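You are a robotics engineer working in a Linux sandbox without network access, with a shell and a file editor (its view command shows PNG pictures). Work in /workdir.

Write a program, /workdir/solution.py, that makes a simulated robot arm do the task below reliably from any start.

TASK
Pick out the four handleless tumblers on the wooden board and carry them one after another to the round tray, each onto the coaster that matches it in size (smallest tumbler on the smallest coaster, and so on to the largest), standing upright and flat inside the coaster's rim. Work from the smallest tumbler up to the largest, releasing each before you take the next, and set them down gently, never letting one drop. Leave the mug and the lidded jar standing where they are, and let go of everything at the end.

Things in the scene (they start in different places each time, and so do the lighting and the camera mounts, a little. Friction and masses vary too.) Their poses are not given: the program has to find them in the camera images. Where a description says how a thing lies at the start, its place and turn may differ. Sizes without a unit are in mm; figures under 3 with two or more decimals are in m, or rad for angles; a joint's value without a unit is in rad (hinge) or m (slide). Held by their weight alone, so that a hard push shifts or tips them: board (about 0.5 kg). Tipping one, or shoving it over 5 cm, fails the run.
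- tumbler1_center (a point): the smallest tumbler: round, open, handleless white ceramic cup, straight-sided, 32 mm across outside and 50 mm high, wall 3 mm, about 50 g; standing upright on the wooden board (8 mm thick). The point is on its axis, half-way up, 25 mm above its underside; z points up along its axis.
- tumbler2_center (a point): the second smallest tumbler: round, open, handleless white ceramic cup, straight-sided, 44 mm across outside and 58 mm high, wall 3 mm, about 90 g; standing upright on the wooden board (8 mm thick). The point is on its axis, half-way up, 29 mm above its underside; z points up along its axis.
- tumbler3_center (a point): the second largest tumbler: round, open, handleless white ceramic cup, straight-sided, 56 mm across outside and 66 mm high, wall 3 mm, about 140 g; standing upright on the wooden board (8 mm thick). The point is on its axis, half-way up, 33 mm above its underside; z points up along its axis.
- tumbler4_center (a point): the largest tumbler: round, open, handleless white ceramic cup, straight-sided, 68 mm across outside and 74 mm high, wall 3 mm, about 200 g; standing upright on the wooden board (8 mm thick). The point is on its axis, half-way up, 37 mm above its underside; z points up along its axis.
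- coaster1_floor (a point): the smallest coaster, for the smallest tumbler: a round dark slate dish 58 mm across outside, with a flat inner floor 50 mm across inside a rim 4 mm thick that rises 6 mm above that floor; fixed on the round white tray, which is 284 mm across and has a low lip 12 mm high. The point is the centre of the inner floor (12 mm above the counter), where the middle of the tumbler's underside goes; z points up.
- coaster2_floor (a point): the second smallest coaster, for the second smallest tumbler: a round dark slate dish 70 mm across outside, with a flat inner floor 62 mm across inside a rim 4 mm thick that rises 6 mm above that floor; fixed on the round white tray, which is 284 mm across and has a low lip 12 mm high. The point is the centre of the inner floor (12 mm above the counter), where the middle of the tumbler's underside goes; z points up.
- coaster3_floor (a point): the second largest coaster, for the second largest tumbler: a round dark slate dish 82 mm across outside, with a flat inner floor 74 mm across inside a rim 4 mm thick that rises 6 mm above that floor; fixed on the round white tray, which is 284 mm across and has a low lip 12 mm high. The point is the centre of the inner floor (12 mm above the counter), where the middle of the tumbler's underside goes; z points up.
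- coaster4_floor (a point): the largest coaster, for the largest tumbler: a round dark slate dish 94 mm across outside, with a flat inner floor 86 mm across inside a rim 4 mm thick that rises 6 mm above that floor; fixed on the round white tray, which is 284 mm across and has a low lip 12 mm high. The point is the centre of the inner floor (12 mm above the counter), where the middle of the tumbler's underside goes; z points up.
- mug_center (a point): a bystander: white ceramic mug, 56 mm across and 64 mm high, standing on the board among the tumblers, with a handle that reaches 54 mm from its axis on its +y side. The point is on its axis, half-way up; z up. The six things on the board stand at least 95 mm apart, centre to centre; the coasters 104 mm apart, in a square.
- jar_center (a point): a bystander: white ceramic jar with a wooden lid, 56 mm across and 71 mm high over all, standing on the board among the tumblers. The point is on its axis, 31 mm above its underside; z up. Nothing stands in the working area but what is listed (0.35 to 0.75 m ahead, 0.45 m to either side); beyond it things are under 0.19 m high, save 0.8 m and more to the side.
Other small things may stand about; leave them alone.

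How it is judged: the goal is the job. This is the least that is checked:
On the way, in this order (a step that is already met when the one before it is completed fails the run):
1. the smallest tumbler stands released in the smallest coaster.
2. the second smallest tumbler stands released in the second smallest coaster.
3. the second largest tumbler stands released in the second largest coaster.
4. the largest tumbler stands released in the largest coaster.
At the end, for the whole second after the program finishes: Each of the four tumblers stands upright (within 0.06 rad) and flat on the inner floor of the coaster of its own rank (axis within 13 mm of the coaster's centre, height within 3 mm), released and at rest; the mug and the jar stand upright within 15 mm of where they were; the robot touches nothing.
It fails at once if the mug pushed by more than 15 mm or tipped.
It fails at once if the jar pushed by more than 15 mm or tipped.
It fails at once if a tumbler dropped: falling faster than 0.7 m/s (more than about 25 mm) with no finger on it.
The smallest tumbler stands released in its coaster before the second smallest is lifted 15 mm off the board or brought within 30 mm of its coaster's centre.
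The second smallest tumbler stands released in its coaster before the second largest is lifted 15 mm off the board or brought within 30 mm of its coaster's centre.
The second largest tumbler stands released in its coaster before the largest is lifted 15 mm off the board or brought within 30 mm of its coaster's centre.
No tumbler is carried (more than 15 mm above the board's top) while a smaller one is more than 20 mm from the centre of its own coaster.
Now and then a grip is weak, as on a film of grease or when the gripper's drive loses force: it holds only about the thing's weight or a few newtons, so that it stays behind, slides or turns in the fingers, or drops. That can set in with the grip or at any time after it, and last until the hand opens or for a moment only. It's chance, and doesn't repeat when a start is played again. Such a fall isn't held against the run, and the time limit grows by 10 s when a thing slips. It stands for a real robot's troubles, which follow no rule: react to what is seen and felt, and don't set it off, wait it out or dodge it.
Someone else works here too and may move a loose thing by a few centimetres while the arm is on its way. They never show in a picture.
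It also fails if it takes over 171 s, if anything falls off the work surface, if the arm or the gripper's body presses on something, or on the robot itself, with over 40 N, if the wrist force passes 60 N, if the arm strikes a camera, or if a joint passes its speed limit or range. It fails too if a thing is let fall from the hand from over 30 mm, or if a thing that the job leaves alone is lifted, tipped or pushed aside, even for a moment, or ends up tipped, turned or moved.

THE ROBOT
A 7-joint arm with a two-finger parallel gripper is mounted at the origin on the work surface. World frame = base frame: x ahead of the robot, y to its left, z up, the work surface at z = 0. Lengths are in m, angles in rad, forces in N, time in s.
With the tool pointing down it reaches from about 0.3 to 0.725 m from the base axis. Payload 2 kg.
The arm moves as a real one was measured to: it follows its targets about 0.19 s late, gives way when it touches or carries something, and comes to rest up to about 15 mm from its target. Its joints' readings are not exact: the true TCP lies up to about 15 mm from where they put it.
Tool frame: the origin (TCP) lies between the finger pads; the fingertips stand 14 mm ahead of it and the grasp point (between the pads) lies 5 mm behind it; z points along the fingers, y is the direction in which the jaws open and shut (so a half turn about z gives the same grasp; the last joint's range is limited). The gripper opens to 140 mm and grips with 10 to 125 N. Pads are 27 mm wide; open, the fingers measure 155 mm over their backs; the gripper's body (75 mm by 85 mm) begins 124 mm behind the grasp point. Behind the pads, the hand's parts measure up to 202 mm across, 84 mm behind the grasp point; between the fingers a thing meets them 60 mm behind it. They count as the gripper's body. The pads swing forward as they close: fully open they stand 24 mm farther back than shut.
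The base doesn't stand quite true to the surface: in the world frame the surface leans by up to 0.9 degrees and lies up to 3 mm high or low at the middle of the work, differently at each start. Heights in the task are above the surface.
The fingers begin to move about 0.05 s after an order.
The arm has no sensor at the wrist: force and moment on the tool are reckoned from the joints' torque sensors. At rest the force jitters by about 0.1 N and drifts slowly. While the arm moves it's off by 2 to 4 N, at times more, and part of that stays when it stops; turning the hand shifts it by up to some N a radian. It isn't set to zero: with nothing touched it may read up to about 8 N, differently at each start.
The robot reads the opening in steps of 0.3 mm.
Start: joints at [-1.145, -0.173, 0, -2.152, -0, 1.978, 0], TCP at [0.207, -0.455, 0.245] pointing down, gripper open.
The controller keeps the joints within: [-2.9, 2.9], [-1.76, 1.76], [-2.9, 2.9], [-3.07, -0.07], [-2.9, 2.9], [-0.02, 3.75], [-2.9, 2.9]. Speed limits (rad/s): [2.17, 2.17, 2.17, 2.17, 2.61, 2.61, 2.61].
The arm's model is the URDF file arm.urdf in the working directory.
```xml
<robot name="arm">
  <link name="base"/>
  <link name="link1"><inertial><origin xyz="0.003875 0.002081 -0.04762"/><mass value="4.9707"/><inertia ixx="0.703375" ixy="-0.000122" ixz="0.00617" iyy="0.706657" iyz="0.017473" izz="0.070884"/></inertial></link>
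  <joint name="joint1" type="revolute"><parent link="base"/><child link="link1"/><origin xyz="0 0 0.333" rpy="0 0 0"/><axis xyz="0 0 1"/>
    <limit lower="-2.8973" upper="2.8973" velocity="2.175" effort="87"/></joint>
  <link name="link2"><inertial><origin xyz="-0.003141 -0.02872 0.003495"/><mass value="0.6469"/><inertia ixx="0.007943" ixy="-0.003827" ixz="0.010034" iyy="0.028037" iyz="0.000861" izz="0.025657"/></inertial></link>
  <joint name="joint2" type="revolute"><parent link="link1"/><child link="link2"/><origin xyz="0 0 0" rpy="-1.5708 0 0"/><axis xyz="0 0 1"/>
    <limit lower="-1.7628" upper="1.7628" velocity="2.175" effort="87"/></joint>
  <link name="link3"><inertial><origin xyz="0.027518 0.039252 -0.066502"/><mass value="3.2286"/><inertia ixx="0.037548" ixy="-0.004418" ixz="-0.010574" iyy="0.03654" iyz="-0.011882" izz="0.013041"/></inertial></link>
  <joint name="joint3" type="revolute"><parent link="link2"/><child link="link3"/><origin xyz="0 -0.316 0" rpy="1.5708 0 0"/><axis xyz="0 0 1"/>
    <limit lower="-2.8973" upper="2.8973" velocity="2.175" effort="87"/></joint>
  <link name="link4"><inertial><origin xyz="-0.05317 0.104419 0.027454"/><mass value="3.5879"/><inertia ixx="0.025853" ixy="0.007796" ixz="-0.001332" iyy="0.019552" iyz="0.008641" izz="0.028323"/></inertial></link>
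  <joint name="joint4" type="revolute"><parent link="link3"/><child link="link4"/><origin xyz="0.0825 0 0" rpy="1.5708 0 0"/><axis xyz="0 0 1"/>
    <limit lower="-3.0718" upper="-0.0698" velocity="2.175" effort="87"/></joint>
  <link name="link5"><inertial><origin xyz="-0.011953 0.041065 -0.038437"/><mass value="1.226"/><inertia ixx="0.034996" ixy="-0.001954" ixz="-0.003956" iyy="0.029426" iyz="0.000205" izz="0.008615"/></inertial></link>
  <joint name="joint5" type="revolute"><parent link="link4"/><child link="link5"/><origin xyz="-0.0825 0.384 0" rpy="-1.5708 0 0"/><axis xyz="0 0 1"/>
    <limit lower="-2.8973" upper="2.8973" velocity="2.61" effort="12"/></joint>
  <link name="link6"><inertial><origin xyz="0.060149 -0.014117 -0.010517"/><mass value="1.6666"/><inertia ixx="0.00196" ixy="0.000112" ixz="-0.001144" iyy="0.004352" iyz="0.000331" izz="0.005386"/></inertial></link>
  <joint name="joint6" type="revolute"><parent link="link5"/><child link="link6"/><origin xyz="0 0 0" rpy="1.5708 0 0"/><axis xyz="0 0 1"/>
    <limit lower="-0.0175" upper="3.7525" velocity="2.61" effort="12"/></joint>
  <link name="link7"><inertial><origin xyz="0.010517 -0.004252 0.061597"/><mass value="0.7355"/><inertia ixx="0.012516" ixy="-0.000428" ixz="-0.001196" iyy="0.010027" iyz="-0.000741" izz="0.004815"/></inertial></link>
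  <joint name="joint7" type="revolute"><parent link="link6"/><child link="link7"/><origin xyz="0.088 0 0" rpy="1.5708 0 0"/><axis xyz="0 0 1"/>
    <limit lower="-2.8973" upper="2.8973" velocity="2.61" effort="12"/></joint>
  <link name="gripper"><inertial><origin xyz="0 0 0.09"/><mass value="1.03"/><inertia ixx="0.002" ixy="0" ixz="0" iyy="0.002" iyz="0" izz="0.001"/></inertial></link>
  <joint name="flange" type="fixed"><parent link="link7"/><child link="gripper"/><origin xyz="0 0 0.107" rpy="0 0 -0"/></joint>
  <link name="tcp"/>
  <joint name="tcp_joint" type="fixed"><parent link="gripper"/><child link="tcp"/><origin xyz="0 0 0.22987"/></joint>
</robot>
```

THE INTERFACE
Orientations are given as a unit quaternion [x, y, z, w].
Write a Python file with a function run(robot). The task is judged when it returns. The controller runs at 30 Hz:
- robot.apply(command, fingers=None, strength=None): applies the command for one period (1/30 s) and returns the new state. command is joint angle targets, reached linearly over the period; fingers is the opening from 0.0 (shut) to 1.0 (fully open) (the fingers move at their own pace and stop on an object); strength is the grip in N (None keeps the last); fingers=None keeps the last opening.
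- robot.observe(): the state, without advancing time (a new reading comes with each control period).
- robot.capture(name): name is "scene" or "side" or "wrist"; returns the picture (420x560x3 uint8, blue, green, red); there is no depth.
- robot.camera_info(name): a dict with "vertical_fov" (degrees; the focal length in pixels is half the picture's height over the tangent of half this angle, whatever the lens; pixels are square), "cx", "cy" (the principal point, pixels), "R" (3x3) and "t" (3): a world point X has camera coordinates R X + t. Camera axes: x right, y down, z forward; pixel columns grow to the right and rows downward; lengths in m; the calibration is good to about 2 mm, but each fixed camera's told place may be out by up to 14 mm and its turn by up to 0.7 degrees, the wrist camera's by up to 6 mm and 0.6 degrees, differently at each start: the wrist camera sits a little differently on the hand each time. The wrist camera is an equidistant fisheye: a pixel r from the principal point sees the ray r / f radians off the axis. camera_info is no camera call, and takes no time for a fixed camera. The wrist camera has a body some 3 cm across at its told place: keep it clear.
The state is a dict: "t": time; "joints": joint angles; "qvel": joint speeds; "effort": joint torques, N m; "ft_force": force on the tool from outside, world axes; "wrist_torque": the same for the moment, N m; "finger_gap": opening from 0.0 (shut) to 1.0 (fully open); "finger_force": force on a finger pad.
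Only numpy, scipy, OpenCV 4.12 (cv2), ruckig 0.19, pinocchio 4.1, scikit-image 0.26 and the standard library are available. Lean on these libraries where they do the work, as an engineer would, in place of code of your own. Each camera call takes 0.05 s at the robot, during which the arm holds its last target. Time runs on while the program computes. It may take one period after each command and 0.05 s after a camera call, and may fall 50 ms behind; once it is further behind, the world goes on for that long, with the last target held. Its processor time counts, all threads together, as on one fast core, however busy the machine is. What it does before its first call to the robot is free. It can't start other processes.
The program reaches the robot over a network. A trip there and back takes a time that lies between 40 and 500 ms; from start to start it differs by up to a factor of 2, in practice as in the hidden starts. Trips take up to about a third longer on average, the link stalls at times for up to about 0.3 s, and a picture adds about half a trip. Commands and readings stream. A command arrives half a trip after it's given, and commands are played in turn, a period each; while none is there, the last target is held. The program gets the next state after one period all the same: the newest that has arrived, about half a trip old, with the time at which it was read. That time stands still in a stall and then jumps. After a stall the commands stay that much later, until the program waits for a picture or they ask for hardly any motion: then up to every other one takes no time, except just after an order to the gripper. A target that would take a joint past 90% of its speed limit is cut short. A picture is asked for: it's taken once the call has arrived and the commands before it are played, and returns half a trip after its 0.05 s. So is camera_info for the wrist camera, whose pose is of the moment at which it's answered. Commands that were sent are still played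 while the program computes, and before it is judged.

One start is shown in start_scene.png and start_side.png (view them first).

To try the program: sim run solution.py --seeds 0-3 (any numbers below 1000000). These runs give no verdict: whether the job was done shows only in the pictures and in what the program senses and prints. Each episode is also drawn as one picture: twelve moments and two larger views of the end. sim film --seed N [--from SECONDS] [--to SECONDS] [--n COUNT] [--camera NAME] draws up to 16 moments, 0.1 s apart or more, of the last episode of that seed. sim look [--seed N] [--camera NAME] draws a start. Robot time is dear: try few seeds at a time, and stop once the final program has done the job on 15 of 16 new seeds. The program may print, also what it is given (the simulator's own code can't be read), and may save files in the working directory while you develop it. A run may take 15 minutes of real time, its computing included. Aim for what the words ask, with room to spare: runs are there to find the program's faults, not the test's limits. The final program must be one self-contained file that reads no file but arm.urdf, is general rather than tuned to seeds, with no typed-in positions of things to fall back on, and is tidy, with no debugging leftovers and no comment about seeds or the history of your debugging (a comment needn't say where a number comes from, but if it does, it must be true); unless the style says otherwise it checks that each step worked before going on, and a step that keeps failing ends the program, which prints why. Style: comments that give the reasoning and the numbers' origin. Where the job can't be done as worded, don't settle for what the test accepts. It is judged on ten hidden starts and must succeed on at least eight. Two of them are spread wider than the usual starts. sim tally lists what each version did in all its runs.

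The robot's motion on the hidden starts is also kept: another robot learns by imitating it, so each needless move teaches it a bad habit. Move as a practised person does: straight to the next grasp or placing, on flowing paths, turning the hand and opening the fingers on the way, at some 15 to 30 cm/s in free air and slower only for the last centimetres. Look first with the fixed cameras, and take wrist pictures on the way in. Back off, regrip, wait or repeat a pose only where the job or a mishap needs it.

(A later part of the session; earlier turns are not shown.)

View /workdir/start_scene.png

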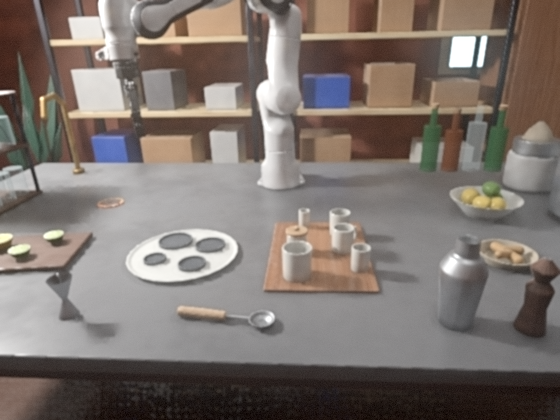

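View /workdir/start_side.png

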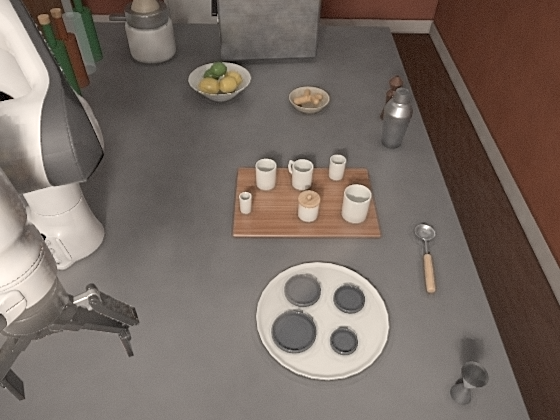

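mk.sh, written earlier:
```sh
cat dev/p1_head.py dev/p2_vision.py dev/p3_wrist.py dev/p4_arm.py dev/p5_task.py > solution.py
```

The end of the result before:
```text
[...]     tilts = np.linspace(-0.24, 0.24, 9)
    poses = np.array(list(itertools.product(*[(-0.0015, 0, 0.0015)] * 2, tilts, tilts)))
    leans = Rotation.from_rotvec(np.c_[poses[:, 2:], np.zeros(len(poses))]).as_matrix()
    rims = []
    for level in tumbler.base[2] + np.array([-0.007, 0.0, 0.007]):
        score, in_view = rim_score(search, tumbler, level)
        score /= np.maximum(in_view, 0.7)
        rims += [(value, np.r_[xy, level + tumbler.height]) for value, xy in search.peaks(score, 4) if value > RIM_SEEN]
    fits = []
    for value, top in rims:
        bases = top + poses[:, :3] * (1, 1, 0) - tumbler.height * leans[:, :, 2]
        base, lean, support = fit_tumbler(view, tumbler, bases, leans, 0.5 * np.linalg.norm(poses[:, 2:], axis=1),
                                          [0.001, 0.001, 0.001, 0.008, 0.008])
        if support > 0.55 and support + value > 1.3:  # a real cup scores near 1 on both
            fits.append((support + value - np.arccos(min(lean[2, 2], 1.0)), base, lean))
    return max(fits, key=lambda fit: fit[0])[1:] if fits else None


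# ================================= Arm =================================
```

```bash
cd /workdir && cat dev/mk.sh && sh dev/mk.sh && awk 'length>120{print FILENAME": "FNR": "length}' solution.py; grep -n "class Curve" -A22 solution.py; grep -n "def edge_scores" -A32 solution.py; grep -n "reaches\|profile\|HELD_BELOW_RIM\|RIM_SEEN\|HANDLE_DIRECTIONS" solution.py
```

```bash
cd /workdir && sed -n 1,130p solution.py
```

```text
cat dev/p1_head.py dev/p2_vision.py dev/p3_wrist.py dev/p4_arm.py dev/p5_task.py > solution.py
solution.py: 275: 121
250:class Curve:
251-    """Points of a model's edge, and for each a point just along the edge and just outside."""
252-    points: np.ndarray
253-    along: np.ndarray
254-    outward: np.ndarray
255-    channel: np.ndarray
256-    kind: str  # "bright" or "dark" inside, "either" of these, or a cup's "rim"
257-
258-    def moved(self, turn, shift):
259-        return Curve(self.points @ turn.T + shift, self.along @ turn.T, self.outward @ turn.T, self.channel, self.kind)
260-
261-    def signed(self, contrast):
262-        """Inside-less-outside contrast, positive where it is what the edge should show."""
263-        return np.abs(contrast) if self.kind == "either" else -contrast if self.kind == "dark" else contrast
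264-
265-
266-def circle_curve(centre, radius, angles, channel, kind, lean=np.eye(3)):
267-    outward = unit(angles) @ lean.T
268-    return Curve(centre + radius * outward, unit(angles + np.pi / 2) @ lean.T, outward, channel, kind)
269-
270-
271-def edge_scores(view, curves, turns, shifts):
272-    """For each of many poses of a rigid model, the share of its edges that the picture shows."""
271:def edge_scores(view, curves, turns, shifts):
272-    """For each of many poses of a rigid model, the share of its edges that the picture shows."""
273-    scores = []
274-    for curve in curves:
275-        inside, outside = (view.project((curve.points + side * curve.outward) @ turns.swapaxes(-1, -2) + shifts[:, None])
276-                           for side in (-0.0008, 0.0008))
277-        contrast = curve.signed(view.sample(curve.channel, inside) - view.sample(curve.channel, outside))
278-        scores.append(np.clip(contrast / 0.15, -0.3, 1) * view.sample(view.clear, inside))
279-    return np.hstack(scores).mean(1)
280-
281-
282-def find_edge(view, curve, reach):
283-    """Look across the curve in the picture: edge pixels, their normals and weights."""
284-    pixels = view.project(curve.points)
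285-    tangent = view.project(curve.points + 1e-3 * curve.along) - pixels
286-    normal = tangent[:, ::-1] * (1, -1) / np.linalg.norm(tangent, axis=1, keepdims=True)
287-    across = ((view.project(curve.points + 1e-3 * curve.outward) - pixels) * normal).sum(1)
288-    normal *= np.where(across < 0, -1, 1)[:, None]
289-    offsets = np.arange(-reach, reach + 0.01, 0.25)
290-
291-    def across_curve(channel, shift):
292-        return view.sample(channel, pixels[:, None] + (offsets + shift)[..., None] * normal[:, None])
293-
294-    # Back to plain brightness: in the logarithm an edge creeps towards its dark side.
295-    usual = across_curve(curve.channel, 0.0).mean(1, keepdims=True)
296-
297-    def profile(shift):
298-        return np.exp(across_curve(curve.channel, shift) - usual)
299-
300-    if curve.kind == "rim":
301-        # The wall's two edges together; the root lets the weaker one have its say.
302-        half = np.maximum(np.abs(across) * WALL * 500, 1.0)[:, None]
303-        rise, fall = profile(-half + 1) - profile(-half - 1), profile(half - 1) - profile(half + 1)
47:HANDLE_DIRECTIONS = np.radians(np.arange(0, 360, 4))
87:    handle_votes: np.ndarray = field(default_factory=lambda: np.zeros(len(HANDLE_DIRECTIONS)))
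211:    def circle(self, channel, z, angles, profile, contrast):
212:        """The share of the circle that shows the profile, and the share that is in view.
214:        `profile` lists (radius, weight). Each direction counts for -1 to 1 at most, so
221:            response = sum(weight * self._shifted(plane, r * direction) for r, weight in profile)
222:            open_to_view = self._shifted(clear, profile[0][0] * direction)
297:    def profile(shift):
303:        rise, fall = profile(-half + 1) - profile(-half - 1), profile(half - 1) - profile(half + 1)
306:        response = curve.signed(profile(-1.0) - profile(1.0))
315:def fit_edges(view, model, spread, reaches=(5, 2.5, 2)):
323:    for reach in reaches:
400:def fit_tray(view, tray, spread, reaches=(4, 2.5, 2)):
420:    change, on_edge, in_view = fit_edges(view, model, spread, reaches)
485:HELD_BELOW_RIM = 0.018  # the middle of where the pads hold a tumbler
486:RIM_SEEN = 0.4  # a rim in full view scores near 1, wood grain and wrong sizes far less
517:            options.append(search.peaks(score, 3) + [(RIM_SEEN, v.base[:2])])
556:    pixels = view.project(vessel.base + HANDLE_LINE[:, :1] * unit(HANDLE_DIRECTIONS)[:, None] + HANDLE_LINE[:, 1:] * UP)
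612:    pivot = tumbler.height - HELD_BELOW_RIM
646:        rims += [(value, np.r_[xy, level + tumbler.height]) for value, xy in search.peaks(score, 4) if value > RIM_SEEN]
679:def profile(distance, limits, end_speed=0.0):
705:    shares = [profile(d, limits) / d for d, limits in ((length, ACROSS), (turn, TURNING)) if abs(d) > 1e-5]
713:    rise, sink = profile(top - start[2], VERTICAL), profile(goal[2] - top, descent, end_speed)
843:        self.follow(self.pose + profile(height, VERTICAL)[:, None] * (0, 0, 1, 0))
1033:            tip = mug.base + (HANDLE_REACH - 0.010) * unit(HANDLE_DIRECTIONS[mug.handle_votes.argmax()])
1040:        """The least safe TCP height by place, for a hand that reaches `hang` below it."""
1135:        base = tumbler.base + (tumbler.height - HELD_BELOW_RIM) * (tumbler.lean[:, 2] - UP)
```

```text
"""Carry four tumblers, smallest first, from the board onto their coasters.

The side camera gives the layout to a couple of centimetres. That is too coarse for
the 9 mm of play in a coaster, so each grasp and each placing is aimed from one wrist
picture taken on the way in. The tumbler and its coaster are measured in the same
picture, so the errors of the joint readings and of the camera mount drop out.

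Positions are in metres, in the frame that the joint readings define. A hand pose is
(x, y, z, yaw) of the TCP with the tool pointing down.
"""
import itertools
from dataclasses import dataclass, field, replace

import cv2
import numpy as np
import pinocchio as pin
import ruckig
from scipy.ndimage import maximum_filter1d
from scipy.spatial.transform import Rotation

cv2.setNumThreads(1)  # the processor time of all threads counts

# ---- Sizes, from the task description ----
TUMBLERS = [(0.016, 0.050), (0.022, 0.058), (0.028, 0.066), (0.034, 0.074)]  # radius, height
MASSES = [0.05, 0.09, 0.14, 0.20]
MUG, JAR = (0.028, 0.064), (0.028, 0.071)
WALL = 0.003
HANDLE_REACH = 0.054
BOARD_TOP = 0.008
COASTER_RADII = [0.029, 0.035, 0.041, 0.047]
COASTER_FLOOR, COASTER_TOP = 0.012, 0.018
COASTER_PLAY = 0.009  # inner floor's radius less the tumbler's
COASTER_RING = 0.104 / np.sqrt(2)  # from the middle of their square
TRAY_RADIUS, TRAY_LIP = 0.142, 0.012
WORK_CENTRE, WORK_HALF = np.array([0.55, 0.0]), np.array([0.26, 0.50])  # with a margin
MAX_GAP = 0.140
PAD_HALF_WIDTH, PAD_THICKNESS = 0.0135, 0.0075
DT = 1 / 30

# ---- Sizes read off the pictures ----
PAD_LENGTH = 0.065
LID_TOP, JAR_BODY_RADIUS = 0.061, 0.026  # the lid without its knob; the jar below it
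COASTER_FOOT = 0.006  # the tray's floor
CUP_FLOOR, FOOT_ROUNDING = 0.004, 0.001
# The middle of the mug's handle, as (distance from the axis, height).
HANDLE_LINE = np.array([(34, 55), (38, 55), (42, 55), (46, 52), (49, 45), (50, 38), (47, 27), (42, 20)]) / 1000
HANDLE_DIRECTIONS = np.radians(np.arange(0, 360, 4))
FACETS = 0.0002  # the cups are many-sided, on average this much inside their circle

UP = np.array([0.0, 0.0, 1.0])


class Failure(Exception):
    """A step cannot be done; the message says why."""


def unit(angles):
    """Horizontal unit vectors at the given angles."""
    angles = np.asarray(angles, float)
    return np.stack([np.cos(angles), np.sin(angles), np.zeros_like(angles)], -1)


def around(count):
    return np.arange(count) * 2 * np.pi / count


def tip_ahead(gap):
    """How far the fingertips stand ahead of the TCP at an opening.

    The pads swing on an arc: 14 mm ahead when shut and 24 mm farther back when fully
    open. A 100 mm link that starts 0.049 rad inward of straight gives just that.
    """
    return 0.014 - 0.1 * (np.cos(0.049) - np.sqrt(1 - (gap / 0.2 - 0.049) ** 2))


@dataclass(eq=False)
class Vessel:
    name: str
    radius: float
    height: float
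    base: np.ndarray = None  # the middle of its underside
    lean: np.ndarray = field(default_factory=lambda: np.eye(3))
    doubt: float = 0.02  # how far off `base` may be, until the wrist camera has seen it
    seen: bool = False  # in the latest picture
    fallen: bool = False  # it got away, and may stand anywhere near `base`
    # How much the pictures so far speak for a handle in each direction.
    handle_votes: np.ndarray = field(default_factory=lambda: np.zeros(len(HANDLE_DIRECTIONS)))

    @property
    def lidded(self):
        return self.name == "jar"

    @property
    def rim_height(self):
        return LID_TOP if self.lidded else self.height


@dataclass
class Tray:
    centre: np.ndarray  # on the counter
    angles: np.ndarray  # where each coaster lies as seen from the centre, smallest first
    lean: np.ndarray = field(default_factory=lambda: np.eye(3))

    def floor(self, rank):
        return self.centre + self.lean @ (COASTER_RING * unit(self.angles[rank]) + COASTER_FLOOR * UP)


# =============================== Pictures ===============================

class View:
    """A picture with its camera; `rotation` and `eye` take camera axes to the world."""

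    def __init__(self, image, info, rotation=None, eye=None):
        self.fisheye = rotation is not None  # only the wrist camera brings its own pose
        self.rotation = rotation if self.fisheye else info["R"].T
        self.eye = eye if self.fisheye else -info["R"].T @ info["t"]
        self.focal = image.shape[0] / 2 / np.tan(np.radians(info["vertical_fov"]) / 2)
        self.principal = np.array([info["cx"], info["cy"]])
        blue, green, red = cv2.split(cv2.GaussianBlur(image.astype(np.float32), (0, 0), 0.7))
        # Wood is dark in blue and white ceramic bright. Its logarithm makes contrasts
        # independent of the lighting.
        self.white = cv2.log(blue + 20)
        self.light = cv2.log(green + 20)
        self.wood = (red - blue) / (red + blue + 20)
        self.lid = self.light + 2 * np.minimum(self.wood, 0.2)  # paler than the board, browner than a cup
        self.clear = np.ones(blue.shape, np.float32)  # 0 where something known is in the way

    def project(self, points):
        p = (points - self.eye) @ self.rotation
        if self.fisheye:
```

```bash
cd /workdir && grep -n "fit_edges(" solution.py; sed -n 312,345p solution.py; sed -n 208,226p solution.py; sed -n 476,492p solution.py
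```

```text
315:def fit_edges(view, model, spread, reaches=(5, 2.5, 2)):
373:    change, on_edge, _ = fit_edges(view, model, [0.004] * 3 + [0.005], (3, 2))
420:    change, on_edge, in_view = fit_edges(view, model, spread, reaches)
536:    change, on_edge, in_view = fit_edges(view, model, [0.006, 0.01, 0.01] + [0.004] * 2 * len(cups), (4, 2.5, 2))
603:    change, on_edge, in_view = fit_edges(view, model, spread, (2.5, 2))
    return pixels + offsets[best, None] * normal, normal, weight * in_view, in_view


def fit_edges(view, model, spread, reaches=(5, 2.5, 2)):
    """Move a model, curves = model(change), onto the edges in the picture.

    `spread` is how far each parameter may be expected to change. Returns the change and,
    for each curve, which of its points lie on an edge and which are in view.
    """
    spread = np.asarray(spread, float)
    x = np.zeros(len(spread))
    for reach in reaches:
        curves = model(x * spread)
        edges = [find_edge(view, curve, reach) for curve in curves]
        target, normal, weight, in_view = (np.concatenate(part) for part in zip(*edges))

        def misfit(x):
            pixels = view.project(np.vstack([curve.points for curve in model(x * spread)]))
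            return ((pixels - target) * normal).sum(1)

        # The changes are small, so the model is linearised once for each search. Points
        # that caught a shadow or a glint lose their weight from round to round.
        start, error = x.copy(), misfit(x)
        slope = np.stack([(misfit(x + 0.01 * e) - error) / 0.01 for e in np.eye(len(x))], 1)
        for _ in range(8):
            trust = weight / (1 + ((error + slope @ (x - start)) / (reach / 3)) ** 2)
            weighted = slope.T * trust
            x = np.linalg.solve(weighted @ slope + np.eye(len(x)), weighted @ (slope @ start - error))
    on_edge = (np.abs(misfit(x)) < 1.5) & (weight > 0.3)
    cuts = np.cumsum([len(curve.points) for curve in curves])[:-1]
    return x * spread, np.split(on_edge, cuts), np.split(in_view, cuts)


def fit_mount(image, info, rotation, eye, gap):
        plane, clear = self._planes(channel, z)
        return self._shifted(plane * clear, (0, 0))

    def circle(self, channel, z, angles, profile, contrast):
        """The share of the circle that shows the profile, and the share that is in view.

        `profile` lists (radius, weight). Each direction counts for -1 to 1 at most, so
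        one strong edge cannot stand in for the rest of the circle.
        """
        plane, clear = self._planes(channel, z)
        plane /= contrast
        score, in_view = np.zeros((2,) + self.nodes.shape[:2], np.float32)
        for direction in unit(angles):
            response = sum(weight * self._shifted(plane, r * direction) for r, weight in profile)
            open_to_view = self._shifted(clear, profile[0][0] * direction)
            score += np.clip(response, -1, 1) * open_to_view
            in_view += open_to_view
        return score / len(angles), in_view / len(angles)

        else:
            score += 0.2 * search.circle(view.white, top, facing + np.pi + arc, edge, 0.25)[0]
            score += 0.3 * search.circle(view.white, top, around(16), ridge(v.radius, 0.004), 0.1)[0]
            score -= 0.3 * np.maximum(lid - 0.4, 0)
        options.append(search.peaks(score, 5))
    for v, matches, k in zip(vessels, options, assign(options)):
        v.base, v.seen = np.r_[matches[k][1], BOARD_TOP], True


HELD_BELOW_RIM = 0.018  # the middle of where the pads hold a tumbler
RIM_SEEN = 0.4  # a rim in full view scores near 1, wood grain and wrong sizes far less


def rim_score(search, vessel, base_z):
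    """How well the vessel's top shows at each node, and how much of it is in view."""
    view, top, angles = search.view, base_z + vessel.rim_height, around(24)
    wood, _ = search.circle(view.wood, top, around(8), [(vessel.radius / 2, 1.0)], 0.2)
```

```bash
cd /workdir && python - <<'E'
import re
def sub(f,a,b,n=1):
    s=open(f).read(); assert s.count(a)>=1,(f,a); open(f,'w').write(s.replace(a,b))
import glob
def anyf(a,b):
    hit=[f for f in sorted(glob.glob('dev/p[1-5]_*.py')) if a in open(f).read()]
    assert hit,a
    for f in hit: sub(f,a,b)
anyf('''        inside, outside = (view.project((curve.points + side * curve.outward) @ turns.swapaxes(-1, -2) + shifts[:, None])
                           for side in (-0.0008, 0.0008))
''','''        flanks = (curve.points + side * curve.outward for side in (-0.0008, 0.0008))
        inside, outside = (view.project(flank @ turns.swapaxes(-1, -2) + shifts[:, None]) for flank in flanks)
''')
anyf('"""Points of a model\'s edge, and for each a point just along the edge and just outside."""','"""Points of a model\'s edge, each with the directions along the edge and out of the thing."""')
anyf('def fit_edges(view, model, spread, reaches=(5, 2.5, 2)):','def fit_edges(view, model, spread, reaches):')
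anyf('''    `spread` is how far each parameter may be expected to change. Returns the change and,
    for each curve, which of its points lie on an edge and which are in view.
''','''    `spread` is how far each parameter may be expected to change, `reaches` how many pixels
    each round of the search looks to either side. Returns the change and, for each curve,
    which of its points lie on an edge and which are in view.
''')
anyf('def profile(distance, limits, end_speed=0.0):','def progress(distance, limits, end_speed=0.0):')
anyf('[profile(d, limits) / d','[progress(d, limits) / d')
anyf('profile(top - start[2], VERTICAL), profile(goal[2]','progress(top - start[2], VERTICAL), progress(goal[2]')
anyf('self.pose + profile(height','self.pose + progress(height')
anyf('HANDLE_DIRECTIONS = np.radians(np.arange(0, 360, 4))\n','')
anyf('''HELD_BELOW_RIM = 0.018  # the middle of where the pads hold a tumbler
RIM_SEEN = 0.4  # a rim in full view scores near 1, wood grain and wrong sizes far less


''','')
anyf('''UP = np.array([0.0, 0.0, 1.0])
''','''# ---- For the search in the pictures ----
HANDLE_DIRECTIONS = np.radians(np.arange(0, 360, 4))
HELD_BELOW_RIM = 0.018  # the middle of where the pads hold a tumbler
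RIM_SEEN = 0.4  # a rim in full view scores near 1, wood grain and wrong sizes far less

UP = np.array([0.0, 0.0, 1.0])
''')
E
sh dev/mk.sh; grep -n "progress\|profile(" solution.py; awk 'length>120' solution.py; python -m pyflakes solution.py; python -c "import solution"; sed -n 478,492p solution.py; sed -n 655,1310p solution.py
```

```text
301:    def profile(shift):
307:        rise, fall = profile(-half + 1) - profile(-half - 1), profile(half - 1) - profile(half + 1)
310:        response = curve.signed(profile(-1.0) - profile(1.0))
680:def progress(distance, limits, end_speed=0.0):
706:    shares = [progress(d, limits) / d for d, limits in ((length, ACROSS), (turn, TURNING)) if abs(d) > 1e-5]
714:    rise, sink = progress(top - start[2], VERTICAL), progress(goal[2] - top, descent, end_speed)
840:        progress = np.cumsum(np.linspace(1, 0, 7, endpoint=False))
841:        self.follow(np.column_stack([np.interp(progress, np.arange(len(poses)), column) for column in poses.T]))
844:        self.follow(self.pose + progress(height, VERTICAL)[:, None] * (0, 0, 1, 0))
        if v.lidded:
            score += 0.2 * search.circle(view.lid, top, facing + np.pi + arc, step(v.radius, 0.003), 0.2)[0]
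            score += 0.3 * lid * search.circle(view.wood, top - 0.007, facing + arc, step(v.radius, 0.003), 0.1)[0]
        else:
            score += 0.2 * search.circle(view.white, top, facing + np.pi + arc, edge, 0.25)[0]
            score += 0.3 * search.circle(view.white, top, around(16), ridge(v.radius, 0.004), 0.1)[0]
            score -= 0.3 * np.maximum(lid - 0.4, 0)
        options.append(search.peaks(score, 5))
    for v, matches, k in zip(vessels, options, assign(options)):
        v.base, v.seen = np.r_[matches[k][1], BOARD_TOP], True


def rim_score(search, vessel, base_z):
    """How well the vessel's top shows at each node, and how much of it is in view."""
    view, top, angles = search.view, base_z + vessel.rim_height, around(24)
    return max(fits, key=lambda fit: fit[0])[1:] if fits else None


# ================================= Arm =================================

# The arm behaves like springs and dampers in each joint and at the flange, with dry
# friction. These figures come from fitting that model to logged test moves, except
# those of joint 5, which stands still while the tool points down and is only estimated.
JOINT_SPRINGS = np.array([28.0, 27.0, 52.0, 24.0, 35.0, 22.0, 8.2])
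JOINT_DAMPERS = np.array([4.0, 7.6, 5.2, 5.6, 3.0, 2.1, 1.1])
FLANGE_SPRINGS = np.array([406.0] * 3 + [15.0] * 3)
FLANGE_DAMPERS = np.array([39.0] * 3 + [2.0] * 3)
FRICTION = np.array([0.70, 0.98, 0.63, 0.95, 0.5, 0.55, 0.37])
TORQUE_BIAS = np.array([-0.12, 0.68, -0.16, -0.32, 0.0, 0.0, 0.0])
ROTOR_INERTIA = 0.05

# Top speed, acceleration and jerk.
ACROSS = (0.29, 0.8, 5.0)
VERTICAL = (0.20, 0.8, 6.0)
CAREFUL = (0.12, 0.5, 5.0)  # going down among the vessels
TURNING = (1.2, 3.0, 20.0)
TOUCH_SPEED = 0.02
WRIST_RANGE = 2.6  # of the last joint's 2.9


def progress(distance, limits, end_speed=0.0):
    """The way covered after each control period of a smooth move from rest."""
    if abs(distance) < 1e-5:
        return np.array([distance])
    order, path = ruckig.InputParameter(1), ruckig.Trajectory(1)
    order.target_position, order.target_velocity = [abs(distance)], [end_speed]
    order.max_velocity, order.max_acceleration, order.max_jerk = ([limit] for limit in limits)
    ruckig.Ruckig(1).calculate(order, path)
    count = int(np.ceil(path.duration / DT))
    return np.sign(distance) * np.array([path.at_time(path.duration * k / count)[0][0] for k in range(1, count + 1)])


def delayed(values, start, count):
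    """`values` laid into `count` periods from period `start`: 0 before, the last after."""
    return np.r_[np.zeros(start), values, np.full(count - start - len(values), values[-1])]


def plan(start, goal, lowest, descent=VERTICAL, end_speed=0.0):
    """One flowing arc from pose to pose: rise, cross and sink overlap as far as they may.

    `lowest(xy)` gives the least safe height of the TCP at each place. Right above the
    start and the goal the hand may be lower, as it only moves up or down there.
    """
    span, turn = goal[:2] - start[:2], goal[3] - start[3]
    length = np.linalg.norm(span)
    # Crossing and turning share one timing, that of whichever takes longer.
    shares = [progress(d, limits) / d for d, limits in ((length, ACROSS), (turn, TURNING)) if abs(d) > 1e-5]
    share = max(shares, key=len, default=np.ones(1))
    xy = start[:2] + share[:, None] * span
    # The 40 mm for the turn is about the radius at which the pads swing round.
    sweep = length + 0.04 * abs(turn)
    leaving, arriving = share * sweep < 0.003, (1 - share) * sweep < 0.003
    floor = np.where(leaving | arriving, -np.inf, lowest(xy))
    top = max(start[2], goal[2], floor.max() + 0.010)  # room to round the corners
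    rise, sink = progress(top - start[2], VERTICAL), progress(goal[2] - top, descent, end_speed)

    for wait in range(len(rise) + 1):
        count = max(wait + len(share), len(rise))
        if np.all(start[2] + delayed(rise, 0, count)[wait:wait + len(share)] >= floor):
            break
    for sink_from in range(max(wait + len(share) - len(sink), len(rise) // 2), count + 1):
        total = max(count, sink_from + len(sink))
        z = start[2] + delayed(rise, 0, total) + delayed(sink, sink_from, total)
        if np.all(z[wait:wait + len(share)] >= floor):
            break
    share = delayed(share, wait, total)
    return np.column_stack([start[:2] + share[:, None] * span, z, start[3] + share * turn])


def creep(pose, down_to):
    """Straight down from the pose at touching speed."""
    return pose - np.arange(0, pose[2] - down_to, TOUCH_SPEED * DT)[1:, None] * (0, 0, 1, 0)


def tool_axes(yaw):
    c, s = np.cos(yaw), np.sin(yaw)
    return np.array([[c, s, 0], [s, -c, 0], [0, 0, -1.0]])


class Arm:
    """Follows hand poses closely by ordering what the springs need to get there."""

    def __init__(self, robot):
        self.robot = robot
        self.model = pin.buildModelFromUrdf("arm.urdf")
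        self.data = self.model.createData()
        self.tcp, self.flange = (self.model.getFrameId(name) for name in ("tcp", "gripper"))
        self.state = robot.observe()
        self.joints = self.state["joints"].copy()  # where the joints are meant to be
        self.pose = self.measured_pose()
        self.recent = [self.joints] * 16
        self.slide = np.zeros(7)  # which way each joint is being helped over its friction
        self.load = 0.0
        self.opening, self.strength = MAX_GAP, None

    @property
    def gap(self):
        return self.state["finger_gap"] * MAX_GAP

    def frame(self, joints=None):
        """The TCP and the tool's axes, by default from the latest reading."""
        pin.framesForwardKinematics(self.model, self.data, self.state["joints"] if joints is None else joints)
        placement = self.data.oMf[self.tcp]
        return placement.translation.copy(), placement.rotation.copy()

    def measured_pose(self):
        tcp, axes = self.frame()
        # Of the yaws a whole turn apart, take the one that the last joint really has.
        rough = self.state["joints"][0] - self.state["joints"][6]
        yaw = np.arctan2(axes[1, 0], axes[0, 0])
        return np.r_[tcp, rough + (yaw - rough + np.pi) % (2 * np.pi) - np.pi]

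    def jacobian(self, joints, frame):
        return pin.computeFrameJacobian(self.model, self.data, joints, frame, pin.LOCAL_WORLD_ALIGNED)

    def solve(self, pose, joints):
        """Inverse kinematics from a nearby solution; joint 3 stays at 0, the elbow up."""
        wanted = tool_axes(pose[3])
        for _ in range(12):
            tcp, axes = self.frame(joints)
            error = np.r_[pose[:3] - tcp, pin.log3(wanted @ axes.T), -joints[2]]
            if np.abs(error).max() < 1e-5:
                break
            joints = joints + np.linalg.solve(np.vstack([self.jacobian(joints, self.tcp), np.eye(7)[2]]), error)
        inside = (joints > self.model.lowerPositionLimit + 0.03) & (joints < self.model.upperPositionLimit - 0.03)
        if np.abs(error).max() > 1e-3 or not inside.all():
            raise Failure(f"the arm cannot reach {pose[:3].round(3)}")
        return joints

    def tick(self, joints, speed=np.zeros(7), acceleration=np.zeros(7)):
        """One control period towards `joints`, with the lag and the friction made up for."""
        # A reading answers a target of 0.1 to 0.5 s ago; take the one that fits it best.
        errors = np.array(self.recent[:-2]) - self.state["joints"]
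        error = errors[np.linalg.norm(errors, axis=1).argmin()]
        # At rest the help stays below the friction, so that it cannot cause hunting.
        help_ = np.tanh((0.4 * speed + error) / 0.002) * np.interp(np.abs(speed), [0, 0.02], [0.8, 1.0])
        self.slide += 0.6 * (help_ - self.slide)

        jacobian = self.jacobian(joints, self.flange)
        springs = np.diag(JOINT_SPRINGS) + jacobian.T * FLANGE_SPRINGS @ jacobian
        dampers = np.diag(JOINT_DAMPERS) + jacobian.T * FLANGE_DAMPERS @ jacobian
        torque = pin.rnea(self.model, self.data, joints, speed, acceleration).copy()
        torque -= pin.computeGeneralizedGravity(self.model, self.data, joints)
        torque += ROTOR_INERTIA * acceleration + dampers @ speed + FRICTION * self.slide - TORQUE_BIAS
        torque += jacobian[2] * 9.81 * self.load
        self.state = self.robot.apply(joints + np.linalg.solve(springs, torque), self.opening / MAX_GAP, self.strength)
        self.joints, self.recent = joints, self.recent[1:] + [joints]

    def hold(self, periods):
        for _ in range(periods):
            self.tick(self.joints)

    def follow(self, poses, watch=None, opening=None, open_above=-np.inf):
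        """Run along the poses, or until `watch` returns an event, which is passed on.

        Going straight down the arm then stops at once; otherwise it brakes smoothly.
        The fingers go to `opening` on the way, once the TCP is higher than `open_above`.
        """
        path = [self.joints]
        for pose in poses:
            path.append(self.solve(pose, path[-1]))
        path = np.array(path + path[-1:])
        speeds = np.gradient(path, DT, axis=0)
        accelerations = np.gradient(speeds, DT, axis=0)
        for k, pose in enumerate(poses, 1):
            if opening is not None and pose[2] > open_above:
                self.opening = opening
            self.tick(path[k], speeds[k], accelerations[k])
            step_down, step_across = self.pose[2] - pose[2], np.linalg.norm((self.pose - pose)[:2])
            self.pose = pose
            event = watch() if watch else None
            if event:
                if event != "contact" and step_down < step_across:
                    self._brake(poses[k - 1:])
                return event
        self.hold(1)
        return None

    def _brake(self, poses):
        """Come to rest within a quarter of a second without leaving the path."""
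        progress = np.cumsum(np.linspace(1, 0, 7, endpoint=False))
        self.follow(np.column_stack([np.interp(progress, np.arange(len(poses)), column) for column in poses.T]))

    def rise(self, height):
        self.follow(self.pose + progress(height, VERTICAL)[:, None] * (0, 0, 1, 0))

    def grip(self, strength):
        """Close the fingers; True once the pads press firmly on something."""
        for _ in range(20):  # an old reading of the last grip must not pass for this one
            if self.gap > self.opening - 0.004:
                break
            self.hold(1)
        self.opening, self.strength = 0.0, strength
        opened, gaps = self.gap, []
        for _ in range(45):
            self.hold(1)
            if self.state["finger_force"] > strength / 2:
                return True
            gaps.append((self.state["t"], self.gap))
            # The force builds up within 0.1 s of the fingers' stopping, or not at all.
            if any(self.state["t"] - t > 0.2 and gap < opened - 0.005 and gap - self.gap < 0.001 for t, gap in gaps):
                break
        return False

    def open(self, opening):
        self.opening = opening
        self.hold(7)  # the fingers start after 0.05 s and need 0.1 s for 26 mm

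    def give_way(self):
        """Stop pressing on what has been touched: aim at the height the hand really has."""
        self.pose = np.r_[self.pose[:2], max(self.pose[2], self.frame()[0][2]), self.pose[3]]
        self.joints = self.solve(self.pose, self.joints)
        self.recent = [self.joints] * len(self.recent)

    def capture(self, name):
        """A picture; the reading that comes back with it is of the same moment."""
        image = self.robot.capture(name)
        self.state = self.robot.observe()
        self.recent = [self.joints] * len(self.recent)
        return image


class Feeler:
    """Watches a descent for the moment when the hand, or what it holds, meets something.

    A light touch is only believed below `expected_below`, where the TCP should be by then.
    """

    def __init__(self, arm, expected_below=-np.inf):
        self.arm, self.expected_below = arm, expected_below
        self.readings = []

    def __call__(self):
        state = self.arm.state
        if not self.readings or state["t"] > self.readings[-1][0]:
            self.readings.append((state["t"], self.arm.frame()[0][2], state["ft_force"][2]))
        t, z, force = np.array(self.readings).T
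        now = t > t[-1] - 0.11
        before = ~now & (t > t[-1] - 0.6)
        if not before.any():
            return None
        # The force reading wanders by 2 to 4 N as the arm moves, so alone it needs more.
        if force[-2:].min() - np.median(force[t < t[0] + 0.5]) > 7.0:
            return "contact"
        # A light touch shows sooner, as a hand that had been sinking and has now stopped.
        stopped = now.sum() > 1 and z[before][-1] - z[-1] < 0.25 * TOUCH_SPEED * (t[-1] - t[before][-1])
        pressing = force[now].mean() - np.median(force[before]) > 0.8
        return "contact" if stopped and pressing and z[-1] < self.expected_below else None


# ================================= Job =================================

GRIP = 40.0  # N: twenty times the largest tumbler's weight
FINGER_ROOM = 0.013  # between each open pad and the tumbler; the aim is good to about 3 mm
SIDE_ROOM, HEAD_ROOM = 0.030, 0.012  # kept when passing beside or over a thing
AIM_TOLERANCE = COASTER_PLAY - 0.003  # leaves 3 mm for the error of measurement
STANDING = 0.7  # share of a released tumbler's edges that must show; usually over 0.85 do
ATTEMPTS = 5


class Job:
    def __init__(self, robot):
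        self.arm = Arm(robot)
        self.tumblers = [Vessel(f"tumbler {k + 1}", *size) for k, size in enumerate(TUMBLERS)]
        self.mug = Vessel("mug", *MUG)
        self.vessels = self.tumblers + [self.mug, Vessel("jar", *JAR)]
        self.placed = []
        self.board_seen = self.tray_seen = False  # by the wrist camera
        self.survey(robot)

    def say(self, text):
        print(f"{self.arm.state['t']:6.1f} s  {text}")

    # ---- Looking ----

    def survey(self, robot):
        """Lay out the scene before moving, and check the wrist camera's mount."""
        # The side camera looks down steeply and sees every rim; from the low scene camera
< truncated lines 308-384 >
...le_votes.max() - tumbler.handle_votes.max() < 0.4

    def update_tray(self, view):
        for other in self.placed:
            view.hide_cylinder(other.base, other.radius, other.height)
        tray, support = locate_tray(view, self.tray)
        if support < 0.6:
            return False
        for other in self.placed:
            other.base = other.base + tray.centre - self.tray.centre
        self.tray, self.tray_seen = tray, True
        return True

    # ---- Keeping clear ----

    def discs(self, skip=None):
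        """Everything that stands about, as rows of x, y, radius and top."""
        rows = [(*v.base[:2], v.radius + v.doubt, v.base[2] + v.height) for v in self.vessels if v is not skip]
        mug, top = self.mug, self.mug.base[2] + self.mug.height
        if mug.handle_votes.max() > 0.3:
            tip = mug.base + (HANDLE_REACH - 0.010) * unit(HANDLE_DIRECTIONS[mug.handle_votes.argmax()])
            rows.append((*tip[:2], 0.014 + mug.doubt, top))
        else:  # the handle may point anywhere
            rows.append((*mug.base[:2], HANDLE_REACH + mug.doubt, top))
        return np.array(rows)

    def lowest(self, gap, hang, skip=None, room=SIDE_ROOM):
        """The least safe TCP height by place, for a hand that reaches `hang` below it."""
        discs = self.discs(skip)
        hand = np.hypot(gap / 2 + PAD_THICKNESS, PAD_HALF_WIDTH)
        ground = max(self.tray.floor(k)[2] for k in range(4)) + COASTER_TOP - COASTER_FLOOR

        def height(xy):
            near = np.linalg.norm(xy[:, None] - discs[:, :2], axis=-1) < discs[:, 2] + hand + room
            return np.where(near, discs[:, 3], ground).max(1) + HEAD_ROOM + hang

        return height

    def choose_yaw(self, xy, penalty):
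        """The yaw at `xy` that best trades `penalty(yaws)` against turning the hand."""
        bearing = np.arctan2(xy[1], xy[0])
        yaws = self.arm.pose[3] + np.radians(np.arange(-270, 271, 3))
        yaws = yaws[np.abs(yaws - bearing) < WRIST_RANGE]
        # A little pull to the middle of the last joint's range leaves room for later turns.
        cost = penalty(yaws) + np.abs(yaws - self.arm.pose[3]) + 0.2 * (yaws - bearing) ** 2
        return yaws[cost.argmin()]

    def grasp_yaw(self, tumbler, room):
        """A yaw at which both open pads stay `room` from the neighbours, or most nearly so."""
        discs = self.discs(tumbler)
        offsets = discs[:, :2] - tumbler.base[:2]
        middle = tumbler.radius + FINGER_ROOM + PAD_THICKNESS / 2

        def crowding(yaws):
            x = np.abs(unit(yaws)[:, :2] @ offsets.T) - PAD_HALF_WIDTH
            y = np.abs(np.abs(unit(yaws + np.pi / 2)[:, :2] @ offsets.T) - middle) - PAD_THICKNESS / 2
            clearance = (np.hypot(np.maximum(x, 0), np.maximum(y, 0)) - discs[:, 2]).min(1)
            return np.maximum(room - clearance, 0) / 0.004  # 4 mm of room are worth a radian

        return self.choose_yaw(tumbler.base, crowding)

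    # ---- Picking ----

    def hover(self, xy, yaw, opening, higher=0.0):
        """Go to just above the tallest vessel at `xy`, setting the fingers on the way."""
        arm = self.arm
        # Until the wrist camera has seen the board, heights are only as good as the joint readings.
        hang = tip_ahead(0.0) + (0.0 if self.board_seen else 0.018)
        tallest = max(v.base[2] + v.height for v in self.vessels if v not in self.placed)
        goal = np.r_[xy, tallest + HEAD_ROOM + 0.010 + hang + higher, yaw]
        over_vessels = self.lowest(max(opening, arm.opening), hang)

        def lowest(path):
            if self.board_seen:
                return over_vessels(path)
            # The arm starts outside the working area, where things stand up to 0.19 m high.
            outside = (path[:, 0] < 0.35) | (np.abs(path[:, 1]) > 0.45)
            outside &= np.linalg.norm(path - xy, axis=1) > 0.1
            return np.maximum(over_vessels(path), outside * (0.19 + HEAD_ROOM + hang))

        beside = over_vessels(arm.pose[None, :2])[0] - HEAD_ROOM
        arm.follow(plan(arm.pose, goal, lowest), opening=opening, open_above=beside)

    def approach(self, tumbler):
        """Come over the tumbler, until a picture shows it below the hand."""
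        opening = 2 * (tumbler.radius + FINGER_ROOM)
        for _ in range(ATTEMPTS):
            # More room is asked here than on the way down, so that no late turn is needed.
            self.hover(tumbler.base[:2], self.grasp_yaw(tumbler, 0.024), opening)
            self.look_for(tumbler)
            if np.linalg.norm(tumbler.base[:2] - self.arm.pose[:2]) > 0.06:
                continue  # it was moved far, or the hand has come to the mug
            if not tumbler.seen:
                self.search(tumbler, opening)
            elif self.might_be_mug(tumbler):
                self.say("no handle seen yet; looking at the other one of that size")
                self.hover(self.mug.base[:2], self.arm.pose[3], opening)
                self.look_for(tumbler)
            else:
                return
        raise Failure(f"{tumbler.name} cannot be made out for certain")

    def search(self, tumbler, opening):
        """Look from higher up: beyond the fingers, then over the rest of the board."""
        yaw = self.arm.pose[3]
        board = np.mean([v.base for v in self.vessels if v not in self.placed], axis=0)
        for spot in (tumbler.base, (tumbler.base + board) / 2 if tumbler.fallen else board):
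            self.hover((spot + 0.06 * unit(yaw))[:2], yaw, opening, higher=0.06)
            self.look_for(tumbler)
            if tumbler.seen:
                return
        raise Failure(f"{tumbler.name} is not standing where it should be"
                      + ("; it may have tipped over in its fall" if tumbler.fallen else ""))

    def grasp(self, tumbler):
        """Go down and take hold; returns where its base is in the tool frame, or None."""
        arm, width = self.arm, 2 * tumbler.radius
        opening = arm.opening
        # The pads cover the upper part, so that it hangs upright. With their tips at least
        # 22 mm up, the links behind them stay above the tallest neighbour.
        tips = max(tumbler.height - 0.038, 0.022)
        # One that leans after a fall is taken where it is held, as if it hung straight from there.
        base = tumbler.base + (tumbler.height - HELD_BELOW_RIM) * (tumbler.lean[:, 2] - UP)
        goal = np.r_[base + (tips + tip_ahead(width)) * UP, self.grasp_yaw(tumbler, 0.014)]
        path, feeler = plan(arm.pose, goal, self.lowest(opening, tip_ahead(opening)), CAREFUL), Feeler(arm)
        if arm.follow(path, lambda: "contact" if arm.state["finger_force"] > 1.0 else feeler()):
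            self.say(f"the fingers met something on the way down to {tumbler.name}")
            arm.give_way()
            return None

        if not self.close_on(tumbler):
            return None
        tcp, axes = arm.frame()
        return axes.T @ (base - tcp) * (1, 0, 1)  # the pads centre it between them

    def close_on(self, tumbler):
        """Grip, and check by the opening that it is this tumbler; else open again."""
        arm, width = self.arm, 2 * tumbler.radius
        if arm.grip(GRIP) and abs(arm.gap - width) < 0.0055:  # the sizes are 12 mm apart
            return True
        self.say(f"no firm grip on {tumbler.name}")
        arm.open(width + 2 * FINGER_ROOM)
        return False

    # ---- Carrying and placing ----

    def lost(self, tumbler):
        """Whether the fingers have closed on air; if so, note where the tumbler fell."""
        if self.arm.gap > 2 * tumbler.radius - 0.008:
            return None
        # Counter, tray, board and coaster floors all lie within 8 mm of the board's top.
        tumbler.base = np.r_[self.arm.frame()[0][:2], tumbler.base[2]]
        tumbler.fallen = True
        self.say(f"{tumbler.name} slipped out of the fingers")
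        return "lost"

    def carry(self, rank, in_hand):
        """Take the tumbler to just above its coaster; False if it is lost on the way."""
        arm, tumbler, floor = self.arm, self.tumblers[rank], self.tray.floor(rank)
        # The camera sits on the tool's -x side, and the fingers hide the other. Turn the
        # hand, if need be, so that the rest of the tray does not lie wholly behind them.
        yaw = self.choose_yaw(floor, lambda yaws: 10 * np.maximum(-0.3 - np.cos(yaws - self.tray.angles[rank]), 0))
        z = floor[2] + in_hand[2] + (0.032 if self.tray_seen else 0.045)
        goal = np.r_[floor[:2] - (tool_axes(yaw) @ in_hand)[:2], z, yaw]
        clear = self.lowest(2 * tumbler.radius, in_hand[2], tumbler)
        # Go straight up until the fingertips are past its rim: should it stay behind,
        # they then leave it standing.
        past_rim = tumbler.base[2] + tumbler.height + tip_ahead(0.0) + 0.003

        def lowest(path):
            return np.maximum(clear(path), past_rim * (np.linalg.norm(path - tumbler.base[:2], axis=1) < 0.05))

        start, forces = arm.pose, []

        def mishap():
            # A grip that fades at the lift is renewed. Later on the coaster is as near a
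            # place to put it down as any, so the hand goes on.
            forces.append(arm.state["finger_force"])
            faded = len(forces) > 3 and max(forces[-2:]) < 0.7 * GRIP
            at_start = np.linalg.norm((arm.pose - start)[:2]) < 0.02
            return self.lost(tumbler) or ("weak" if faded and at_start and regrips < 2 else None)

        for regrips in itertools.count():
            arm.load = MASSES[rank]
            forces.clear()
            event = arm.follow(plan(arm.pose, goal, lowest), mishap)
            if event != "weak":
                return event is None
            self.say(f"the grip on {tumbler.name} has gone weak; putting it back to grip it anew")
            if not self.regrip(tumbler, start, in_hand):
                return False

    def regrip(self, tumbler, pose, in_hand):
        """Stand the tumbler back where it was taken at `pose`, open and close again."""
        arm, width = self.arm, 2 * tumbler.radius
        lowest = self.lowest(width, in_hand[2], tumbler, room=0.008)
        near = pose + (0, 0, 0.006, 0)
        path = np.vstack([plan(arm.pose, near, lowest, CAREFUL, TOUCH_SPEED), creep(near, pose[2] - 0.001)])
        feeler = Feeler(arm)
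        event = arm.follow(path, lambda: self.lost(tumbler) or feeler())
        if event == "lost":
            return False
        if event:  # it has slid down in the fingers and stands already
            arm.give_way()
        arm.load = 0.0
        arm.open(width + 2 * FINGER_ROOM)
        return not event and self.close_on(tumbler)

    def set_down(self, rank, as_picked):
        """Lower the tumbler until it touches the coaster's floor; False if it is lost."""
        arm, tumbler, in_hand = self.arm, self.tumblers[rank], as_picked
        for _ in range(ATTEMPTS):
            view = self.look()
            if self.lost(tumbler):
                return False
            tcp, axes = arm.frame()
            base, lean, support = locate_held(view, tumbler, tcp + axes @ as_picked, axes)
            if support > 0.55:
                in_hand = axes.T @ (base - tcp)
            view.hide_cylinder(tcp + axes @ in_hand, tumbler.radius, tumbler.height, lean[:, 2])
            if self.update_tray(view):
                floor = self.tray.floor(rank)
                touch = np.r_[floor - tool_axes(arm.pose[3]) @ in_hand, arm.pose[3]]
                # The height is known to 5 mm: slow down by then, and creep on until the floor
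                # is felt. 16 mm too low it must be down, and is sliding in the fingers.
                near = touch + (0, 0, 0.006, 0)
                lowest = self.lowest(2 * tumbler.radius, in_hand[2], tumbler, room=0.008)
                path = np.vstack([plan(arm.pose, near, lowest, CAREFUL, TOUCH_SPEED),
                                  creep(near, floor[2] + as_picked[2] - 0.016)])
                feeler = Feeler(arm, expected_below=touch[2] + 0.005)
                if arm.follow(path, lambda: self.lost(tumbler) or feeler()) == "lost":
                    return False
                arm.give_way()
                tcp, axes = arm.frame()
                if np.linalg.norm((tcp + axes @ in_hand - floor)[:2]) < AIM_TOLERANCE:
                    return True
            self.say(f"{tumbler.name} is not surely over its coaster; rising to aim again")
            arm.rise(0.03)
        raise Failure(f"{tumbler.name} cannot be aimed at its coaster")

    def release(self, rank):
        """Open the fingers, and see where the tumbler has come to stand."""
        arm, tumbler = self.arm, self.tumblers[rank]
        arm.load = 0.0
        arm.open(2 * (tumbler.radius + FINGER_ROOM))
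        base, lean, support = locate_released(self.look(), tumbler, self.tray.floor(rank), self.tray.lean)
        tumbler.seen = support > STANDING
        tumbler.base, tumbler.lean = (base, lean) if tumbler.seen else (self.tray.floor(rank), np.eye(3))

    def in_coaster(self, rank):
        """Whether the tumbler was last seen flat inside the rim; on it, it tilts by 0.09 rad or more."""
        tumbler = self.tumblers[rank]
        offset = np.linalg.norm((tumbler.base - self.tray.floor(rank))[:2])
        tilt = np.arccos(min(tumbler.lean[:, 2] @ self.tray.lean[:, 2], 1.0))
        if not (tumbler.seen and self.tray_seen and offset < COASTER_PLAY and tilt < 0.06):
            return False
        self.say(f"{tumbler.name} stands {offset * 1000:.1f} mm from its coaster's centre")
        return True

    def transfer(self, rank):
        """Get one tumbler into its coaster, starting over from wherever a mishap leaves it."""
        tumbler = self.tumblers[rank]
        for _ in range(ATTEMPTS):
            self.approach(tumbler)
            if tumbler.fallen and self.in_coaster(rank):
                break
            in_hand = self.grasp(tumbler)
            if in_hand is not None and self.carry(rank, in_hand) and self.set_down(rank, in_hand):
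                self.release(rank)
                if self.in_coaster(rank):
                    break
                self.say(f"{tumbler.name} does not stand flat in its coaster")
                tumbler.fallen = True
            self.arm.load = 0.0
        else:
            raise Failure(f"{tumbler.name} was not placed in {ATTEMPTS} attempts")
        self.placed.append(tumbler)

    def withdraw(self):
        """Rise until the fingertips are well clear of everything."""
        self.arm.rise(max(self.discs()[:, 3].max() + 0.03 + tip_ahead(0.0) - self.arm.pose[2], 0.0))


def run(robot):
    try:
        job = Job(robot)
        for rank in range(len(TUMBLERS)):
            job.transfer(rank)
        job.withdraw()
        job.say("all four tumblers are in their coasters")
    except Failure as failure:
        print(f"Stopped: {failure}")
```

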